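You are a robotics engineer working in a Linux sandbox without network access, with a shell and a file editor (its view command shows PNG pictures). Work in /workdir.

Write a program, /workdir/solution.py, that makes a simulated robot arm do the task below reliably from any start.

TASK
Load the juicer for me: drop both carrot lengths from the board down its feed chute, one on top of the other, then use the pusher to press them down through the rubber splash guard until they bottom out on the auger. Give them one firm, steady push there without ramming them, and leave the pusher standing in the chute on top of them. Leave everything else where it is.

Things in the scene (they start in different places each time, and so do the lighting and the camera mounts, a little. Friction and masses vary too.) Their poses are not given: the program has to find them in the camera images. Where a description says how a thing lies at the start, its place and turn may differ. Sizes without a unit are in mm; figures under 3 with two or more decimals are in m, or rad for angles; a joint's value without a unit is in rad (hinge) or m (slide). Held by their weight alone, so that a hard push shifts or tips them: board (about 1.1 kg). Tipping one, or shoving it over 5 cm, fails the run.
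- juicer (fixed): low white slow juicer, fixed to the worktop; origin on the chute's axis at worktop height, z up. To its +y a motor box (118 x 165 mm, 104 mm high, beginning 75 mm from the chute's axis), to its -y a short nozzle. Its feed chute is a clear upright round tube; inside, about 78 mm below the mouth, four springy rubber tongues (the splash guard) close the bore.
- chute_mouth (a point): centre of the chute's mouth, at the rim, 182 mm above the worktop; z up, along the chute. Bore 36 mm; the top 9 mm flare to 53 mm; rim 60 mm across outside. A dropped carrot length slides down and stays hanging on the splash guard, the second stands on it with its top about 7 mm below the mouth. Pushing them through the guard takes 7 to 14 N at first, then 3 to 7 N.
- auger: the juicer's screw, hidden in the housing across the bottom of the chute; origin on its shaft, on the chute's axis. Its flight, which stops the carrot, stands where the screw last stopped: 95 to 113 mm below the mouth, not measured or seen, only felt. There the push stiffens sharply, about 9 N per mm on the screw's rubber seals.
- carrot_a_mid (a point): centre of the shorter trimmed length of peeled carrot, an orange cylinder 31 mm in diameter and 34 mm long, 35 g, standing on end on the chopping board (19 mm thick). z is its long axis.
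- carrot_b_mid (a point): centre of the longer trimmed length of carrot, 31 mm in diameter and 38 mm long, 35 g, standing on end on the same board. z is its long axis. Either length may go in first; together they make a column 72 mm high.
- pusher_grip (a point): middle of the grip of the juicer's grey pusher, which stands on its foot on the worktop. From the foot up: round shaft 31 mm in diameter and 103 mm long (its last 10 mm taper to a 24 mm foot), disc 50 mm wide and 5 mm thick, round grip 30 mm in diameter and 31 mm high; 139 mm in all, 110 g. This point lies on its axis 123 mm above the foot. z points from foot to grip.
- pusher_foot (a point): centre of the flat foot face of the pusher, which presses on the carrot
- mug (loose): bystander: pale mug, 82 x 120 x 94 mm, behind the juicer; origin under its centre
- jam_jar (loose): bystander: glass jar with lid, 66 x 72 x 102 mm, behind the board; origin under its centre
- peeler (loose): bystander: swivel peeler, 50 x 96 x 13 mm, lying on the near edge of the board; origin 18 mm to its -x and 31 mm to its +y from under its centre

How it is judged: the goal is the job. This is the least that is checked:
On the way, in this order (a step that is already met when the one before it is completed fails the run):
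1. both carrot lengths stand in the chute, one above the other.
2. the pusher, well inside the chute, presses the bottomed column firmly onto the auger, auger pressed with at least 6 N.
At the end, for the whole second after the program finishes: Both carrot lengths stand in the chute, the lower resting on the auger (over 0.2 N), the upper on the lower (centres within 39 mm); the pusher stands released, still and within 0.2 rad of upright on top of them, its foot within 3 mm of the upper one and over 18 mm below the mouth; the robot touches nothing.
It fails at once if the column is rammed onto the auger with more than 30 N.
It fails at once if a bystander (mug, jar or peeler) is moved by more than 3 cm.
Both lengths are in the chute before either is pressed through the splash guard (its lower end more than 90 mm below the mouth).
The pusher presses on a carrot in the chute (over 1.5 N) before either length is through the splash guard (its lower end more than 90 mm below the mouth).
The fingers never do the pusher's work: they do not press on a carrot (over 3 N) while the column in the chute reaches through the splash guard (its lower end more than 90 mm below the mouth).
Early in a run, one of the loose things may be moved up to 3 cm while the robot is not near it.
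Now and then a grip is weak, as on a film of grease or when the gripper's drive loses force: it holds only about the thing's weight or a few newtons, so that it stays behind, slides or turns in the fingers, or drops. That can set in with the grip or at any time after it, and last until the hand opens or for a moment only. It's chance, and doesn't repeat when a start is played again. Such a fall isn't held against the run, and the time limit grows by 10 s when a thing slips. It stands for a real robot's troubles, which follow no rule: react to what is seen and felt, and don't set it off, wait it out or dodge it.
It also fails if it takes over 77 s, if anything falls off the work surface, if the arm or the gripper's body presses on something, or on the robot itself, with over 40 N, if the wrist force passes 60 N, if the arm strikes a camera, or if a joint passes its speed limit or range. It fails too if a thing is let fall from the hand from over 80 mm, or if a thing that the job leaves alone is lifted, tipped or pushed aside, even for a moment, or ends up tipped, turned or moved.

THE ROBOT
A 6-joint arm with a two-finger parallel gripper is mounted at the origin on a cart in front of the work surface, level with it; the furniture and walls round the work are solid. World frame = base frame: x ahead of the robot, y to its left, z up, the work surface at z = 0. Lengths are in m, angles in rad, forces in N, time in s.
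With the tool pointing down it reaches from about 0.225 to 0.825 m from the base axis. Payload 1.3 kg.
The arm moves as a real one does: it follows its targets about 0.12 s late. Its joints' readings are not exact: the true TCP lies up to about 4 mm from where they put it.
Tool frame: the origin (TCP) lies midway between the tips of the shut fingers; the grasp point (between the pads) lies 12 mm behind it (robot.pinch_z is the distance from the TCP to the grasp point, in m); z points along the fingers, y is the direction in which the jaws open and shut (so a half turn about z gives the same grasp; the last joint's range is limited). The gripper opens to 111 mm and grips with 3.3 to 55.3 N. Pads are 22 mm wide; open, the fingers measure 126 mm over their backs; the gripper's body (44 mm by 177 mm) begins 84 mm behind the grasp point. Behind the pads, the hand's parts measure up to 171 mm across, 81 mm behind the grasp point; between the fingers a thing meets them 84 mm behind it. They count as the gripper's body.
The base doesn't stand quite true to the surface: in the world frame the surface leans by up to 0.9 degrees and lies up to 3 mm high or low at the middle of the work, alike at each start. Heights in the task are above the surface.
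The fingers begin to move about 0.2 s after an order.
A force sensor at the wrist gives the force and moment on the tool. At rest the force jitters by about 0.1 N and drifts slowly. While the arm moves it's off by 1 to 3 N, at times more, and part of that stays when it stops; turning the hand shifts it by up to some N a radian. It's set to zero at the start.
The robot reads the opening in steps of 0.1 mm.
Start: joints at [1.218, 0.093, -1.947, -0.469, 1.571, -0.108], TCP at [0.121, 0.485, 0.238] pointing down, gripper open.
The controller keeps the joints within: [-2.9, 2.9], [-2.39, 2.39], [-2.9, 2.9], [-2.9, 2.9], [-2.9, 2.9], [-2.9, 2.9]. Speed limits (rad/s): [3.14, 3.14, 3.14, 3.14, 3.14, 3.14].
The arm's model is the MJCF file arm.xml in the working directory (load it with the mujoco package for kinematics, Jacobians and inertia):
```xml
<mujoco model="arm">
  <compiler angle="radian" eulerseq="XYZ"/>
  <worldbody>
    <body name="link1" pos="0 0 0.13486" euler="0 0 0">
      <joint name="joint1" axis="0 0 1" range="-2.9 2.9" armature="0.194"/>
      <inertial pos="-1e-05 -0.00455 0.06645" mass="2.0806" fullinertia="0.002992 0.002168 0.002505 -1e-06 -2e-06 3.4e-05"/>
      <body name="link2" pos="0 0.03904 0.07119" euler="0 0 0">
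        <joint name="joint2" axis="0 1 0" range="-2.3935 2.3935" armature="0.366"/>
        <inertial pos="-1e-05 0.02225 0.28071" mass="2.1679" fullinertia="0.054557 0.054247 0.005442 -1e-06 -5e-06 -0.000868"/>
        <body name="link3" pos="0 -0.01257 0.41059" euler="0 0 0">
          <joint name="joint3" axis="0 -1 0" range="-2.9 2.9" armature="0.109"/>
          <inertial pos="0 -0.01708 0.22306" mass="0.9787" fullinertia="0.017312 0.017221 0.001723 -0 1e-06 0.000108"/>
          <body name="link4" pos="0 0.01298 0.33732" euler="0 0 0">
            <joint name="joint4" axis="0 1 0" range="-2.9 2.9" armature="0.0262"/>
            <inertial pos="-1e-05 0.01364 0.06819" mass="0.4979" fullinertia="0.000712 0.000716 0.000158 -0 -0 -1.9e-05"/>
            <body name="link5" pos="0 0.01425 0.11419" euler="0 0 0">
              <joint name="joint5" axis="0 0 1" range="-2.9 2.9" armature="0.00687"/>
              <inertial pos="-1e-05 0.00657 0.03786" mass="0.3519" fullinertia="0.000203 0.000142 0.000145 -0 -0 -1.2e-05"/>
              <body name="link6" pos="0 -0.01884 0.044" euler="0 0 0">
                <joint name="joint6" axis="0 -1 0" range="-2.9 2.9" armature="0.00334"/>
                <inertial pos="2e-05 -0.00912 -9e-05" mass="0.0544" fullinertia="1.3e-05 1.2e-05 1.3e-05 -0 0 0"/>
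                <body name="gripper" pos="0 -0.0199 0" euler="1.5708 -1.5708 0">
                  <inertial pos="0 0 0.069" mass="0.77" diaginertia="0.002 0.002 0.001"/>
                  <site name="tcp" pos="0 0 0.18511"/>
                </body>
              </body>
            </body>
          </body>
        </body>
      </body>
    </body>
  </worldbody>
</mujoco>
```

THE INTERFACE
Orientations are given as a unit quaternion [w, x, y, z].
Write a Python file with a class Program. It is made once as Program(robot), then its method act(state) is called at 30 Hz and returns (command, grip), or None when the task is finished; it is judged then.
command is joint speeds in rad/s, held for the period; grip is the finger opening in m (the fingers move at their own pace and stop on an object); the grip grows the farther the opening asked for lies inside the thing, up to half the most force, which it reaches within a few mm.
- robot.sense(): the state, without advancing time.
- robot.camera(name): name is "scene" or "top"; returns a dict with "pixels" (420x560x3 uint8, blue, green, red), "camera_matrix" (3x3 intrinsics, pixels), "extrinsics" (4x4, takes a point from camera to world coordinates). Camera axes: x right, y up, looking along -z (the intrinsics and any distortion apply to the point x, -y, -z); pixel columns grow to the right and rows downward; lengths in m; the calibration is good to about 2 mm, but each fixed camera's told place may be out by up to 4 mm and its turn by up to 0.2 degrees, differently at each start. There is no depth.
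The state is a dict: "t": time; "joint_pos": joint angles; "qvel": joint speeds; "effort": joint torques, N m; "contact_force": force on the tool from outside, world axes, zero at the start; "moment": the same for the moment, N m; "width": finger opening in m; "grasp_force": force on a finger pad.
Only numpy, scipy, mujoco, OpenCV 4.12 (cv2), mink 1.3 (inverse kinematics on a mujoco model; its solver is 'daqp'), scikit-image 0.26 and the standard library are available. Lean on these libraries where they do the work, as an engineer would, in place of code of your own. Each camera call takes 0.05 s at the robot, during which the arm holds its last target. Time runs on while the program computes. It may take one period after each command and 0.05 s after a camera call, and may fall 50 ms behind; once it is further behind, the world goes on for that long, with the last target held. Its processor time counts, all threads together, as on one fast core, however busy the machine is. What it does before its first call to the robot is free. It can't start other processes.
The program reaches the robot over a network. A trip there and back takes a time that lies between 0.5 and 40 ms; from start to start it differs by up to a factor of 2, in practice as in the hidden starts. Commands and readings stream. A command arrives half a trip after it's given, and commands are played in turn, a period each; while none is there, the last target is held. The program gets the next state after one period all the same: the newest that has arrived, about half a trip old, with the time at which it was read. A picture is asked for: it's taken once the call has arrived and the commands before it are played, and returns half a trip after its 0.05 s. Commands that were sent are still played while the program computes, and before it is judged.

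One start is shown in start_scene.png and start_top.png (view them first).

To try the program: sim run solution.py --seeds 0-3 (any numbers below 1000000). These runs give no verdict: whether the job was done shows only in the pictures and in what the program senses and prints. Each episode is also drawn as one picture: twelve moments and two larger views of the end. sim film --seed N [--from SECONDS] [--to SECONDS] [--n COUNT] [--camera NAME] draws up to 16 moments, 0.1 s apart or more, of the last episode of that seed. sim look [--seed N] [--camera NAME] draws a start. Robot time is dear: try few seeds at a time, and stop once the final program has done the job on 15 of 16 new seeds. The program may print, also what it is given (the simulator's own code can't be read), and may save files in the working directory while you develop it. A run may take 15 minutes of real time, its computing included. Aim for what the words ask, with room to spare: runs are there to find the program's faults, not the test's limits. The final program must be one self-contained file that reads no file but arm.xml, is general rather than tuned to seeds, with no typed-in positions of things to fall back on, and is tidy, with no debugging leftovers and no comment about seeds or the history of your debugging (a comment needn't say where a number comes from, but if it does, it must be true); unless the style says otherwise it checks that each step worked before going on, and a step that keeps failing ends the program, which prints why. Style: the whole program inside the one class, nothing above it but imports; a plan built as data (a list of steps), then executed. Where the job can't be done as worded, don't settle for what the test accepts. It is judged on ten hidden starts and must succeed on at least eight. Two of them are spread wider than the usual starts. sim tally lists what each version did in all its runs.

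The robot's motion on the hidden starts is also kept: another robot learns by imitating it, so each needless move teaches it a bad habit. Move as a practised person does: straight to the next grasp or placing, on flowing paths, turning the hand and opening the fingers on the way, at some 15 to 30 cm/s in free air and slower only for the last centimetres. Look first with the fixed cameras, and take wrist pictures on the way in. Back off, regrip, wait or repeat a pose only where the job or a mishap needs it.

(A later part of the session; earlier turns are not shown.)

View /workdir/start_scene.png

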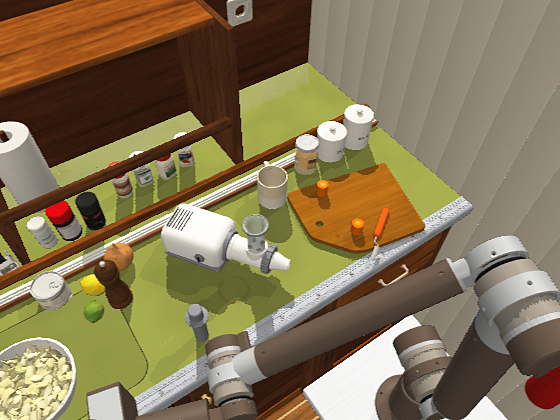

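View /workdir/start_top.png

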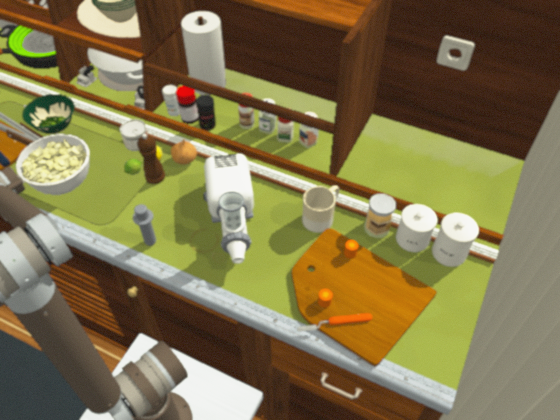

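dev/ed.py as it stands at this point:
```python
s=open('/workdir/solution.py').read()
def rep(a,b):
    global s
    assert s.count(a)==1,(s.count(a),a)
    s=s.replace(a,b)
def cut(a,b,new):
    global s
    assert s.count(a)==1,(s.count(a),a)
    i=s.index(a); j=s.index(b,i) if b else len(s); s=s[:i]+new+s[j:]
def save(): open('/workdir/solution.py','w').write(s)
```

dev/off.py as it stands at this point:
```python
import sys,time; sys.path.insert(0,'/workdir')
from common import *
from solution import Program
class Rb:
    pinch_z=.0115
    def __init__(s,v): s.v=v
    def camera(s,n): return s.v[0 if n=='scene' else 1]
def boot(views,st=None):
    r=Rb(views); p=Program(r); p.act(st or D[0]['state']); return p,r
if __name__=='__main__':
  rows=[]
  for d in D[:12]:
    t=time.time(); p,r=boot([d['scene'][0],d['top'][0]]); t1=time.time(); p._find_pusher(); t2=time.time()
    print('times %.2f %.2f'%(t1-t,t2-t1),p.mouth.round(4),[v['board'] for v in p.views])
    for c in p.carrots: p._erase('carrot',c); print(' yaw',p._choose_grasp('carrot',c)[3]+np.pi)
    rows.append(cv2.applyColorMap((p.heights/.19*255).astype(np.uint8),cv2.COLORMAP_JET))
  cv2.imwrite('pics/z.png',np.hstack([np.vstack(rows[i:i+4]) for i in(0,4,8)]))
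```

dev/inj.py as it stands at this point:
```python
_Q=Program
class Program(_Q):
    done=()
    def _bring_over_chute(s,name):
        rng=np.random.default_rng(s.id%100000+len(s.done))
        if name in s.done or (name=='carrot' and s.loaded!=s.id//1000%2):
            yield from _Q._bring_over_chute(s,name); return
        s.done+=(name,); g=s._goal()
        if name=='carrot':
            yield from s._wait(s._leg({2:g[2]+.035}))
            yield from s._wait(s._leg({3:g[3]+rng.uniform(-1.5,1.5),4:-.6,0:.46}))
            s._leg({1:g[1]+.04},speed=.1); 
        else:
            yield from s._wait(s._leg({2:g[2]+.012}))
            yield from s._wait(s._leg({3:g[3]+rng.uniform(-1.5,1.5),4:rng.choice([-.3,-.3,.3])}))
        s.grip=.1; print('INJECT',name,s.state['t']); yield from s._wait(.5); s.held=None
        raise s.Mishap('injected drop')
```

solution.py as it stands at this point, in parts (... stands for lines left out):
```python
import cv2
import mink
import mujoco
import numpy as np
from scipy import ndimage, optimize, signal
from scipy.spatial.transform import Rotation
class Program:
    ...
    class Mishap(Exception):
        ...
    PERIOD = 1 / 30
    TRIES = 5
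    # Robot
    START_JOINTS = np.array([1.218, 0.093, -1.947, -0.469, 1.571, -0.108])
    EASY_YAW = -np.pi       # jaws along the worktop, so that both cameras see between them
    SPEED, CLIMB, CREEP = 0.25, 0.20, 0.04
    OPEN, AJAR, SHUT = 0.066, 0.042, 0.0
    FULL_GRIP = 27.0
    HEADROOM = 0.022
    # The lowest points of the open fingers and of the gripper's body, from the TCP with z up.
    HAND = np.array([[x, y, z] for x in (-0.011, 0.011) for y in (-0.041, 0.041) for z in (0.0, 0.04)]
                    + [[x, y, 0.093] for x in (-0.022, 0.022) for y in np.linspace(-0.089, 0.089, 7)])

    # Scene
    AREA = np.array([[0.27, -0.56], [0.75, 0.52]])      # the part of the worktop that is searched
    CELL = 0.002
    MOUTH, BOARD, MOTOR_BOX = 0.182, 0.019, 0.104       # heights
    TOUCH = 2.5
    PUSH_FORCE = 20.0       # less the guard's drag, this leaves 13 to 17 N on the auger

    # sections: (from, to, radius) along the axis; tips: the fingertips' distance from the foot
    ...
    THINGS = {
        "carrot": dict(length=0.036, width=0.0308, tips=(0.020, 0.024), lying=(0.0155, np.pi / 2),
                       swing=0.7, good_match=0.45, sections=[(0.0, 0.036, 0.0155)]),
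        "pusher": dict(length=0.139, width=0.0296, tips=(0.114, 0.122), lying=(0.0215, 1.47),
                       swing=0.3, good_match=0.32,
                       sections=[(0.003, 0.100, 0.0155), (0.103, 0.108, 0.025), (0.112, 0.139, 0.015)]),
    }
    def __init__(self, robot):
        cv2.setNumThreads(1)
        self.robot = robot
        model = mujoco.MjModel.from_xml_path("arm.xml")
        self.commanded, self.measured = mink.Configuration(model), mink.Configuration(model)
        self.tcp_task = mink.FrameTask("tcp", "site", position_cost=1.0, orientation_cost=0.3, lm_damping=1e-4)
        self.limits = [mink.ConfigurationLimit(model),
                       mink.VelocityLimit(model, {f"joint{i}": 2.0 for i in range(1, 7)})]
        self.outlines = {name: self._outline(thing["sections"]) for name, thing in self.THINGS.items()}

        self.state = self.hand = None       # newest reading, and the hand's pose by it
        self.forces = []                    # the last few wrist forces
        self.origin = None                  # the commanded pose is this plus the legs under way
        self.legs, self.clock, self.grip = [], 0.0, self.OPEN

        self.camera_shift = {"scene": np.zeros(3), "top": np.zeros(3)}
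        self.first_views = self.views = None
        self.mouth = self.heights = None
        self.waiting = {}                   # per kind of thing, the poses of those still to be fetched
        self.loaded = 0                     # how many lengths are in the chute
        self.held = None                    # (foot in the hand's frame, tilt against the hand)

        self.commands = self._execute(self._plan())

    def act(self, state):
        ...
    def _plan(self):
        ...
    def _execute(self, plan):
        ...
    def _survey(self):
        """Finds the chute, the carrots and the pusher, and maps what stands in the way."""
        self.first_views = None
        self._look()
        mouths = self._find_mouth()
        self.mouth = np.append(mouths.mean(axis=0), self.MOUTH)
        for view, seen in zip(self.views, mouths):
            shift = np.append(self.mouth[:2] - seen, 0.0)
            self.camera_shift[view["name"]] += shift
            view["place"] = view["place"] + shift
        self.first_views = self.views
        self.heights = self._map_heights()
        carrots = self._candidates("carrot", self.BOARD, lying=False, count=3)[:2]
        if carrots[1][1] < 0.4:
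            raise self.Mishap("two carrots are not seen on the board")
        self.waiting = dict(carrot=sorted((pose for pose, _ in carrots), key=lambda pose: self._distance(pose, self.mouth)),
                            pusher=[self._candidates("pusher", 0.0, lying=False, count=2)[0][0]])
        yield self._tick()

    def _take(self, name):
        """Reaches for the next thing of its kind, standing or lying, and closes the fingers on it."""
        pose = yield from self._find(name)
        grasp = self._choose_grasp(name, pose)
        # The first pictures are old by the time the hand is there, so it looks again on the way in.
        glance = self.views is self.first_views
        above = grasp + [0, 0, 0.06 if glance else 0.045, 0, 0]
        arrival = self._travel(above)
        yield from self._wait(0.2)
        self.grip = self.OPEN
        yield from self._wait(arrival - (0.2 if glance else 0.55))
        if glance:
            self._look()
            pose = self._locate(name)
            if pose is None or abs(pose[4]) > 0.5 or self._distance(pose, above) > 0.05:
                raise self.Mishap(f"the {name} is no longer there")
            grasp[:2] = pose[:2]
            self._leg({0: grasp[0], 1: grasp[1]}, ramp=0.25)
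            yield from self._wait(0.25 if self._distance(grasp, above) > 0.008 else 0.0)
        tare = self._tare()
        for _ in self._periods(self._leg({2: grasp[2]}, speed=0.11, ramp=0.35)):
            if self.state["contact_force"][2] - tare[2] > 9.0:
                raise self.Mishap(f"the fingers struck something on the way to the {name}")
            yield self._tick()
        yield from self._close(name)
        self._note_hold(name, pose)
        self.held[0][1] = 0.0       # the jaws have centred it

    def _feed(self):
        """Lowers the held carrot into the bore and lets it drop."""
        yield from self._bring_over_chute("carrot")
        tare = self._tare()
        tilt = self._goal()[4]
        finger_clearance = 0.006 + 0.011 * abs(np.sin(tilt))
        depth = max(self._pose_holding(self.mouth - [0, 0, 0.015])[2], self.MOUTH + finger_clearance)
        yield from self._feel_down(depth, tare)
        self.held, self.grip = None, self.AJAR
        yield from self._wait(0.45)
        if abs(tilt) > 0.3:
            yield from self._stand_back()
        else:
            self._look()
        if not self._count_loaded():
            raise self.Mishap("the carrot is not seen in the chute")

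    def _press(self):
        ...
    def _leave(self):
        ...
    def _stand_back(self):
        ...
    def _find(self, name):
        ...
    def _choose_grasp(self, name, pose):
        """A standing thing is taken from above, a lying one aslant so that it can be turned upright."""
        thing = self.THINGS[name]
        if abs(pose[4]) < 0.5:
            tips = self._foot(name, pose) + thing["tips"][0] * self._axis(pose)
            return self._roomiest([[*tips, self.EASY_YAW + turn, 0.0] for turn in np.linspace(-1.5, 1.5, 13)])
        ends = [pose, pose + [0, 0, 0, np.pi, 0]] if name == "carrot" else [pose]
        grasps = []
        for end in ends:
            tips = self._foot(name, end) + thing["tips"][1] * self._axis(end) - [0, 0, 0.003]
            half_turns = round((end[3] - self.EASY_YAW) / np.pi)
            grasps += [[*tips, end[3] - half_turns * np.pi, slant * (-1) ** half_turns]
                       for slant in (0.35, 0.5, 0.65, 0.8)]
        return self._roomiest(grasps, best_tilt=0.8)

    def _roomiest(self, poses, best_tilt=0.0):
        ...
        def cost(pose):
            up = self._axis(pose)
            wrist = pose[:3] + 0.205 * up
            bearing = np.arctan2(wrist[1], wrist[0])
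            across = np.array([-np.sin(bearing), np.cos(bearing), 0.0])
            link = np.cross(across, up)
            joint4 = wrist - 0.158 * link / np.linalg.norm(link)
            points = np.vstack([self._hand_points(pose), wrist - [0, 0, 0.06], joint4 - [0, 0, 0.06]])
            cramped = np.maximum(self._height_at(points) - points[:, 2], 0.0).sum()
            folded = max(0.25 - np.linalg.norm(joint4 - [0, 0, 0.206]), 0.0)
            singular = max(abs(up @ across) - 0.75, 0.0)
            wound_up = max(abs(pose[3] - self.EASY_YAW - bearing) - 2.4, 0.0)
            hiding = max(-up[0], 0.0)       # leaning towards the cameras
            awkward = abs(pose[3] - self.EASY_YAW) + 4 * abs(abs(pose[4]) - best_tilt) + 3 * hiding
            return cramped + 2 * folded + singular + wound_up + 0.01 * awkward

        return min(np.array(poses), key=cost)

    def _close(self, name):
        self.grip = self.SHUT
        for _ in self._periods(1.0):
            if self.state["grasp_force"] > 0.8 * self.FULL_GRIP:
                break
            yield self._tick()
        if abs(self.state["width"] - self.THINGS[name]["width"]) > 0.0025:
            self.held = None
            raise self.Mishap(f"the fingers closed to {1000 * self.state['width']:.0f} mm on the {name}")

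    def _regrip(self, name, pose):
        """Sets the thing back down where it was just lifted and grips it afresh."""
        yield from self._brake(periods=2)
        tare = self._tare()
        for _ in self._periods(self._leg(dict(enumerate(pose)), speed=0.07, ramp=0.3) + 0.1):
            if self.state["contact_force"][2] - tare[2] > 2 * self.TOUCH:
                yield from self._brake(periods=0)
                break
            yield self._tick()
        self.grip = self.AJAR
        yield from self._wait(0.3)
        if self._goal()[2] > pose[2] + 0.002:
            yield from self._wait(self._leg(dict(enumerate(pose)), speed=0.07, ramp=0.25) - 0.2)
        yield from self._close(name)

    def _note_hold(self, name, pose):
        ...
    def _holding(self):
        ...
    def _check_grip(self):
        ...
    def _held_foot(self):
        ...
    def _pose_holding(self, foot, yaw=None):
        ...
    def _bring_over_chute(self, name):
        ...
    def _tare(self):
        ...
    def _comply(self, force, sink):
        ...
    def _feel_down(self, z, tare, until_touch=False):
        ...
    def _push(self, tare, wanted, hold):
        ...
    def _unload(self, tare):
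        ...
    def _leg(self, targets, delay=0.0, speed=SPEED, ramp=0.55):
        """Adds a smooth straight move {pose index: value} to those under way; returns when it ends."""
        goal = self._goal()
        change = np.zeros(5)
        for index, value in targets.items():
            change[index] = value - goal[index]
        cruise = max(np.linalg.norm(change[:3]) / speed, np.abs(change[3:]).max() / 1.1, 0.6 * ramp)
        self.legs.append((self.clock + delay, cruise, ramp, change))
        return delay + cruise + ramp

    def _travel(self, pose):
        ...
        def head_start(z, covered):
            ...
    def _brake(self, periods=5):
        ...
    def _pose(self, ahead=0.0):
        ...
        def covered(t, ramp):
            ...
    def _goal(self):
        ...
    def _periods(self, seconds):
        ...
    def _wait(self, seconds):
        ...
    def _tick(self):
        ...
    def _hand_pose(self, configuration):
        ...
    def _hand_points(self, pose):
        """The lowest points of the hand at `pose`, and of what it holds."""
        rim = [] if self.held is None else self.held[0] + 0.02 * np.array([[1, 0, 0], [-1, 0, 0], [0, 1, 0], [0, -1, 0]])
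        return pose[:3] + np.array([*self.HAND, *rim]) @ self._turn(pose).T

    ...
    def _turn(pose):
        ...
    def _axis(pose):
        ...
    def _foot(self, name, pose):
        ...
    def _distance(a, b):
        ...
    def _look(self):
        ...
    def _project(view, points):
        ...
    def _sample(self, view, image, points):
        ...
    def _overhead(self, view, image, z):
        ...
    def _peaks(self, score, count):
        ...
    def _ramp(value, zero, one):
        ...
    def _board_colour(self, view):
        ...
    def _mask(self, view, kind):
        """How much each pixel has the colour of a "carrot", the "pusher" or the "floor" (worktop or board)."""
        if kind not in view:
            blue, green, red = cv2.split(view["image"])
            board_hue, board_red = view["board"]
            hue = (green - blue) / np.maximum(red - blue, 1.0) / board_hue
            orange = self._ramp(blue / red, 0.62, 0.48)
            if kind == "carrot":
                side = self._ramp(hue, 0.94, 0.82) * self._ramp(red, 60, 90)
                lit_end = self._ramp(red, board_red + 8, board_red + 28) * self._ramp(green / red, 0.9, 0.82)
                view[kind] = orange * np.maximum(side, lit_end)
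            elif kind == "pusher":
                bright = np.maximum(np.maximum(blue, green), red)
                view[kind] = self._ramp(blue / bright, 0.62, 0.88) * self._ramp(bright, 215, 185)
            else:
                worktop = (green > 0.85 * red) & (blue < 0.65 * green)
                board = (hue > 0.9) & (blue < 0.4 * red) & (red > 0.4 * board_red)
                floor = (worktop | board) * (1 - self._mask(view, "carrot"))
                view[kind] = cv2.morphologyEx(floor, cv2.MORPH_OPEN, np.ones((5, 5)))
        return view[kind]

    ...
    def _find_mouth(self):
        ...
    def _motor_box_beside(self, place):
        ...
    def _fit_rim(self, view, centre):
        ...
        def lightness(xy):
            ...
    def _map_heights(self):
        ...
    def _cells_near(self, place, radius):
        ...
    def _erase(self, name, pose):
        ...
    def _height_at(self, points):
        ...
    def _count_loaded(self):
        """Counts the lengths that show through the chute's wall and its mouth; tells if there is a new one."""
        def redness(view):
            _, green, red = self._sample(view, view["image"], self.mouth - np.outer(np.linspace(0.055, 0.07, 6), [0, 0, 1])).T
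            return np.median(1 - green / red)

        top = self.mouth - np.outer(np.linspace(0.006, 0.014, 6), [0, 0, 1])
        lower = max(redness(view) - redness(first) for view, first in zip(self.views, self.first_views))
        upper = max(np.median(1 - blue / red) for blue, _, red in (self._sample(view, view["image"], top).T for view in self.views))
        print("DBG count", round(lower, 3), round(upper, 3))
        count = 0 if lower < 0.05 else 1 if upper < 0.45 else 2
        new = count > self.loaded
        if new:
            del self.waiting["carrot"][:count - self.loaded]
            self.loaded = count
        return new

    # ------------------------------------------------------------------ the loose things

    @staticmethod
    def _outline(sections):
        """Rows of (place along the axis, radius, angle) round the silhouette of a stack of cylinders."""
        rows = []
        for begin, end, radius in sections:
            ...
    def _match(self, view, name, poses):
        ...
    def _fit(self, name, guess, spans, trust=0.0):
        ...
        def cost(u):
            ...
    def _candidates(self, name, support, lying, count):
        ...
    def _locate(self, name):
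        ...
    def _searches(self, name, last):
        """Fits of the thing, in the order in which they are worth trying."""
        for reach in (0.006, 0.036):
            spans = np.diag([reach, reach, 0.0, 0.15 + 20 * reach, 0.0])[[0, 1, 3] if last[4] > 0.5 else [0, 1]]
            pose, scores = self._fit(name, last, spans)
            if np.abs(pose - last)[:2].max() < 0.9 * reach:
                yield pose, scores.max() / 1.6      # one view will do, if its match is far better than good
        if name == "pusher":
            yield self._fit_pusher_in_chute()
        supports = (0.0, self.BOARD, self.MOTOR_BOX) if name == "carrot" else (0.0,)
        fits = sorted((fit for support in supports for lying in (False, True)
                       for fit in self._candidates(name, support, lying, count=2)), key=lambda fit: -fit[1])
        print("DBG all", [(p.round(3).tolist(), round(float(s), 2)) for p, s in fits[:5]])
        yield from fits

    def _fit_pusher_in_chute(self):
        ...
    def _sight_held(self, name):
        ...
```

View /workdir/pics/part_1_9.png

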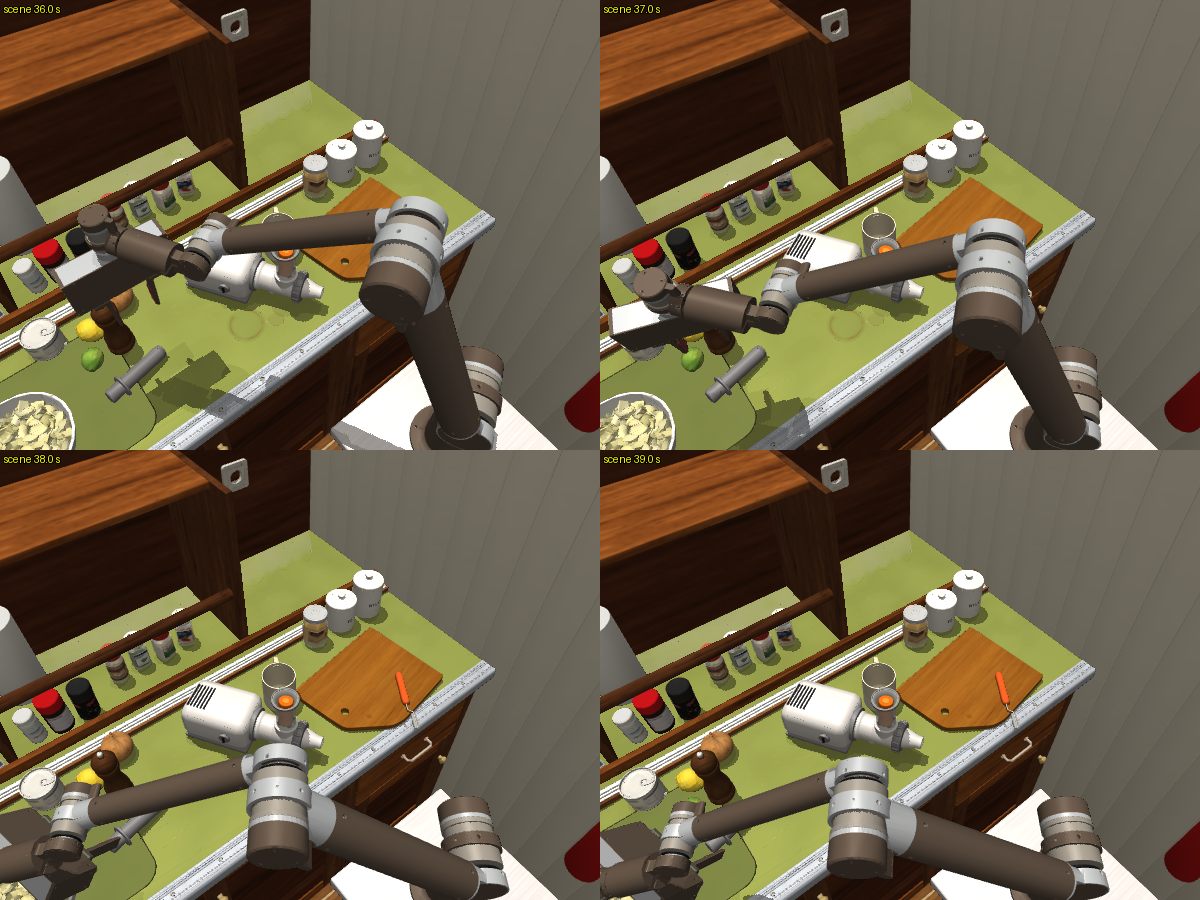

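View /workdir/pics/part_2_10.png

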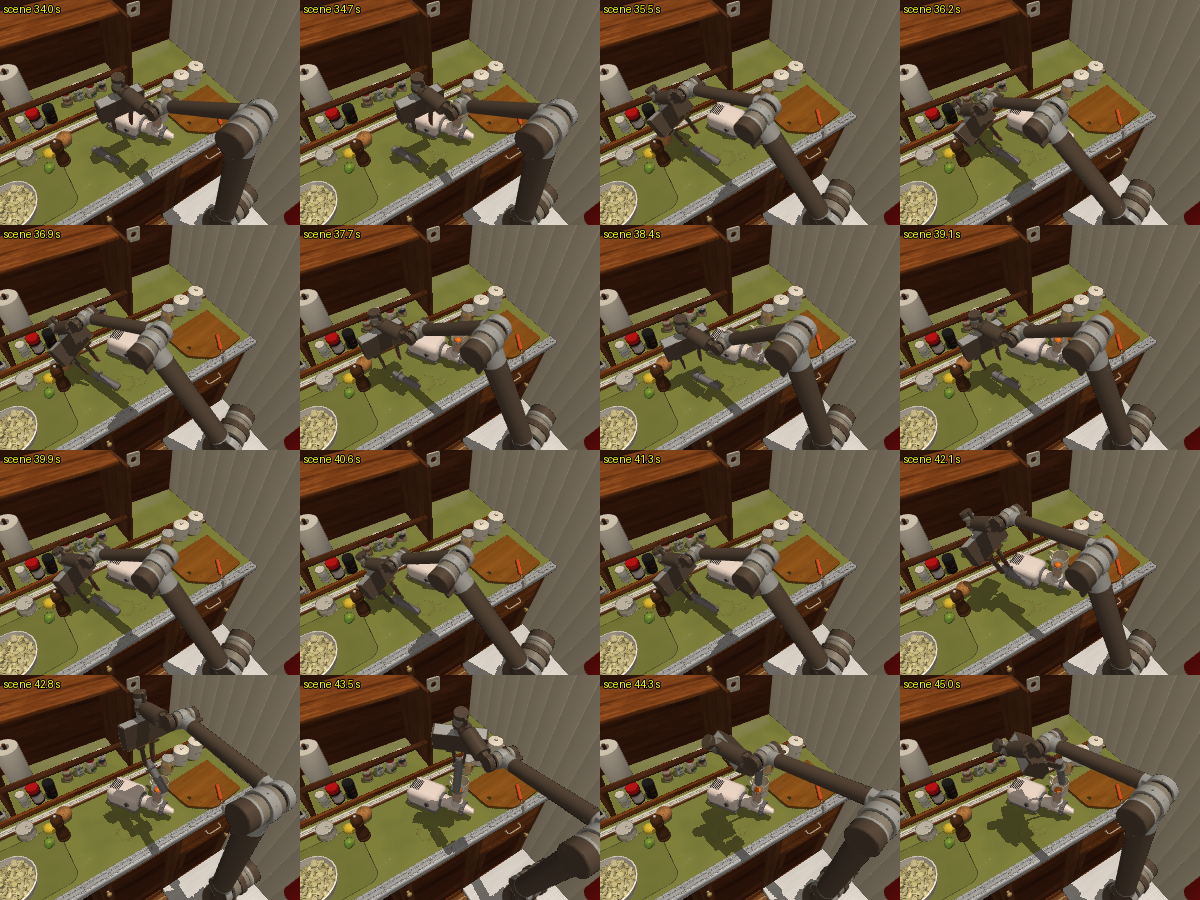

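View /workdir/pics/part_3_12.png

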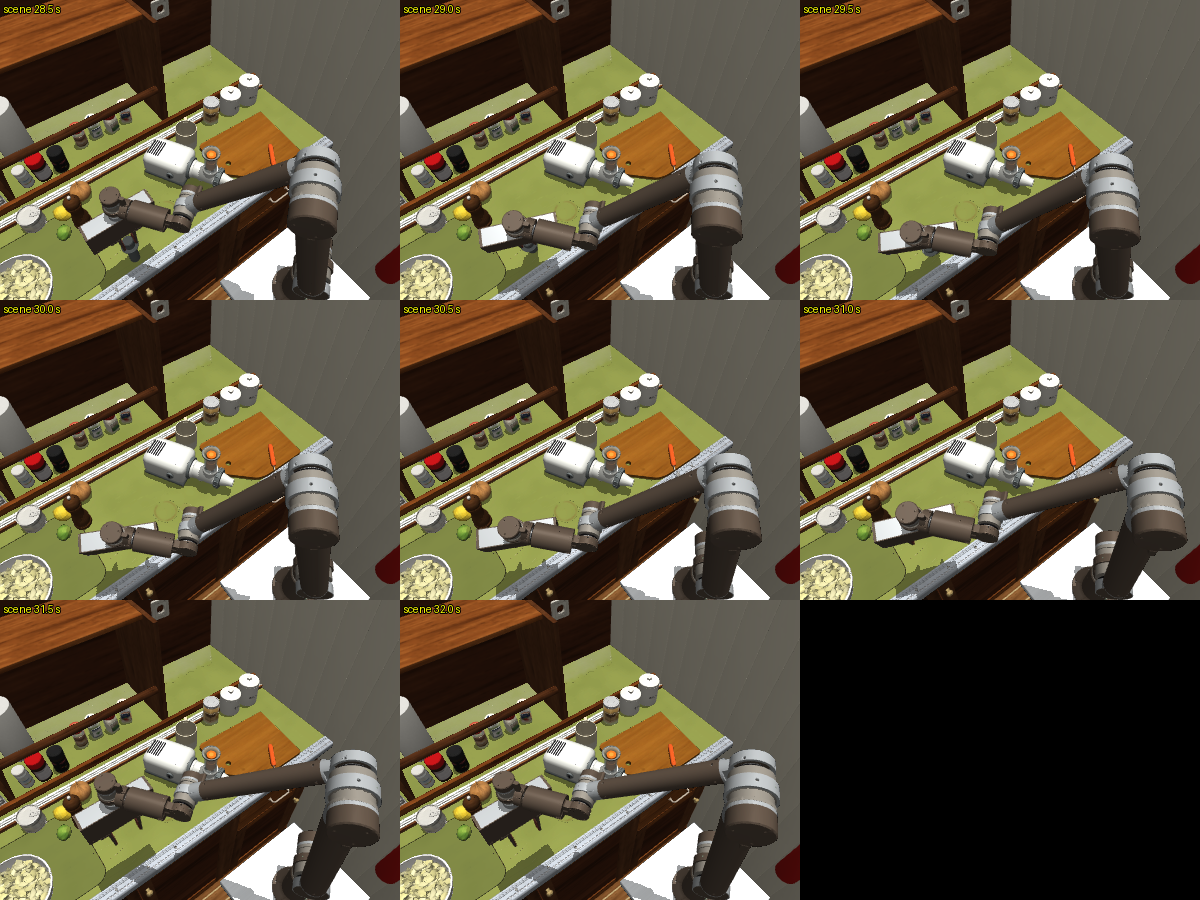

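```bash
cd /workdir/dev; python - <<'E'
from ed import rep,cut,save
rep("[[0.27, -0.56], [0.75, 0.52]]","[[0.27, -0.56], [0.75, 0.70]]")
cut("    # The lowest points of the open","\n    # Scene",'''    # Points on the open fingers and on the gripper's body, from the TCP with z up.
    HAND = np.array([[x, y, z] for x in (-0.011, 0.011) for y in (-0.041, 0.041) for z in (0.0, 0.04)]
                    + [[x, y, z] for x in (-0.025, 0.025) for y in np.linspace(-0.092, 0.092, 9)
                       for z in (0.093, 0.125, 0.16)])
''')
rep("The lowest points of the hand at `pose`, and of what it holds.","Points on the hand at `pose`, and round the foot of what it holds.")
rep('''                board = (hue > 0.9) & (blue < 0.4 * red) & (red > 0.4 * board_red)
                floor = (worktop | board) * (1 - self._mask(view, "carrot"))
''','''                wood, _ = ndimage.label((hue > 0.9) & (blue < 0.4 * red) & ~worktop)
                board = wood == np.bincount(wood[wood > 0]).argmax()
                floor = (worktop | board) * (1 - self._mask(view, "carrot"))
''')
rep("        self.held = None                    #","        self.struck = []                    # grasps on the way to which the hand met something\n        self.held = None                    #")
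cut("        tare = self._tare()\n        for _ in self._periods(self._leg({2: grasp[2]}","        yield from self._close(name)\n        self._note","        yield from self._descend(grasp)\n")
rep("    def _close(self, name):",'''    def _descend(self, grasp):
        """The last centimetres down to a grasp; recoils if the hand meets something."""
        tare = self._tare()
        for _ in self._periods(self._leg({2: grasp[2]}, speed=0.11 if grasp[4] == 0 else 0.05, ramp=0.35)):
            if np.linalg.norm(self.state["contact_force"] - tare) > 10.0:
                self.struck.append(grasp)
                yield from self._brake(periods=0)
                yield from self._wait(self._leg({2: self.hand[2] + 0.005}, ramp=0.15))
                raise self.Mishap("the hand met something on the way down")
            yield self._tick()

    def _close(self, name):''')
rep("            return cramped + 2 * folded + singular + wound_up + 0.01 * awkward","            struck = sum(np.abs(pose - grasp).max() < 0.03 for grasp in self.struck)\n            return cramped + 2 * folded + singular + wound_up + 0.2 * struck + 0.01 * awkward")
rep("for slant in (0.35, 0.5, 0.65, 0.8)]","for slant in (0.2, 0.35, 0.5, 0.65, 0.8)]")
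rep("np.abs(change[3:]).max() / 1.1,","abs(change[3]) / 1.1, abs(change[4]) / 0.7,")
rep("yield from self._wait(arrival - (0.2 if glance else 0.55))","yield from self._wait(arrival - (0.2 if glance or grasp[4] != 0 else 0.55))")
cut("        lower = max(redness(view)","        new = count",'''        lower = [redness(view) - redness(first) for view, first in zip(self.views, self.first_views)]
        upper = max(np.median(1 - blue / red) for blue, _, red in (self._sample(view, view["image"], top).T for view in self.views))
        print("DBG count", np.round(lower, 3), round(upper, 3))
        count = 0 if min(lower) < 0.05 else 1 if upper < 0.55 else 2
''')
cut("        new = count > self.loaded","    # ------------------------------------------------------------------ the loose",'''        if count <= self.loaded:
            return False
        del self.waiting["carrot"][0]
        self.loaded += 1
        return True

''')
rep('''            self._look()
            pose = self._locate(name)
        for _ in range(12):''','''            self._look()
            if self._count_loaded():
                raise self.Mishap("the carrot fell into the chute")
            pose = self._locate(name)
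        for _ in range(12):''')
rep('''        yield from fits

''','''        for pose, score in fits:
            # Whatever matched as well in the first pictures is some other thing of that colour.
            at_first = min(self._match(view, name, pose[None])[0] for view in self.first_views)
            if at_first < 0.6 * score or self._distance(pose, last) < 0.04:
                yield pose, score

''')
save()
E
sed -i 's/4:-.6,0:.46/4:-.98,0:.48/; s/g\[2\]+.035/g[2]+.03/; s/4:rng.choice(\[-.3,-.3,.3\])/4:-.3/; s/3:g\[3\]+rng.uniform(-1.5,1.5),4:-.3/3:g[3]+rng.uniform(-1.7,1.7),4:-.3/' inj.py
cat > hm.py <<'E'
from off import *
import io,contextlib
rows=[]
for d in D[:12]:
    with contextlib.redirect_stdout(io.StringIO()): p,r=boot([d['scene'][0],d['top'][0]])
    for c in p.waiting['carrot']: p._erase('carrot',c); print('%.2f'%(p._choose_grasp('carrot',c)[3]+np.pi),end=' ')
    rows.append(cv2.applyColorMap((p.heights/.19*255).astype(np.uint8),cv2.COLORMAP_JET))
    c=p.waiting['pusher'][0]; p._erase('pusher',c); print('%.2f'%(p._choose_grasp('pusher',c)[3]+np.pi),c.round(3))
cv2.imwrite('/workdir/pics/z.png',np.hstack([np.vstack(rows[i:i+4]) for i in(0,4,8)]))
E
cd ..; python dev/hm.py
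```

View /workdir/pics/z.png

```text
0.00 0.00 0.00 [0.355 0.276 0.07  0.    0.   ]
0.00 0.00 0.00 [0.518 0.161 0.07  0.    0.   ]
0.00 0.00 0.00 [0.368 0.283 0.07  0.    0.   ]
0.00 0.00 0.00 [0.376 0.287 0.07  0.    0.   ]
0.00 0.00 0.00 [0.411 0.216 0.07  0.    0.   ]
0.00 0.00 0.00 [0.41  0.241 0.07  0.    0.   ]
0.00 0.00 0.00 [0.49 0.22 0.07 0.   0.  ]
0.00 0.00 0.00 [0.421 0.246 0.07  0.    0.   ]
0.00 0.00 0.00 [0.464 0.276 0.07  0.    0.   ]
0.00 0.00 0.00 [0.475 0.341 0.07  0.    0.   ]
0.75 0.00 0.00 [0.466 0.165 0.07  0.    0.   ]
0.00 0.00 0.00 [0.458 0.308 0.07  0.    0.   ]
```

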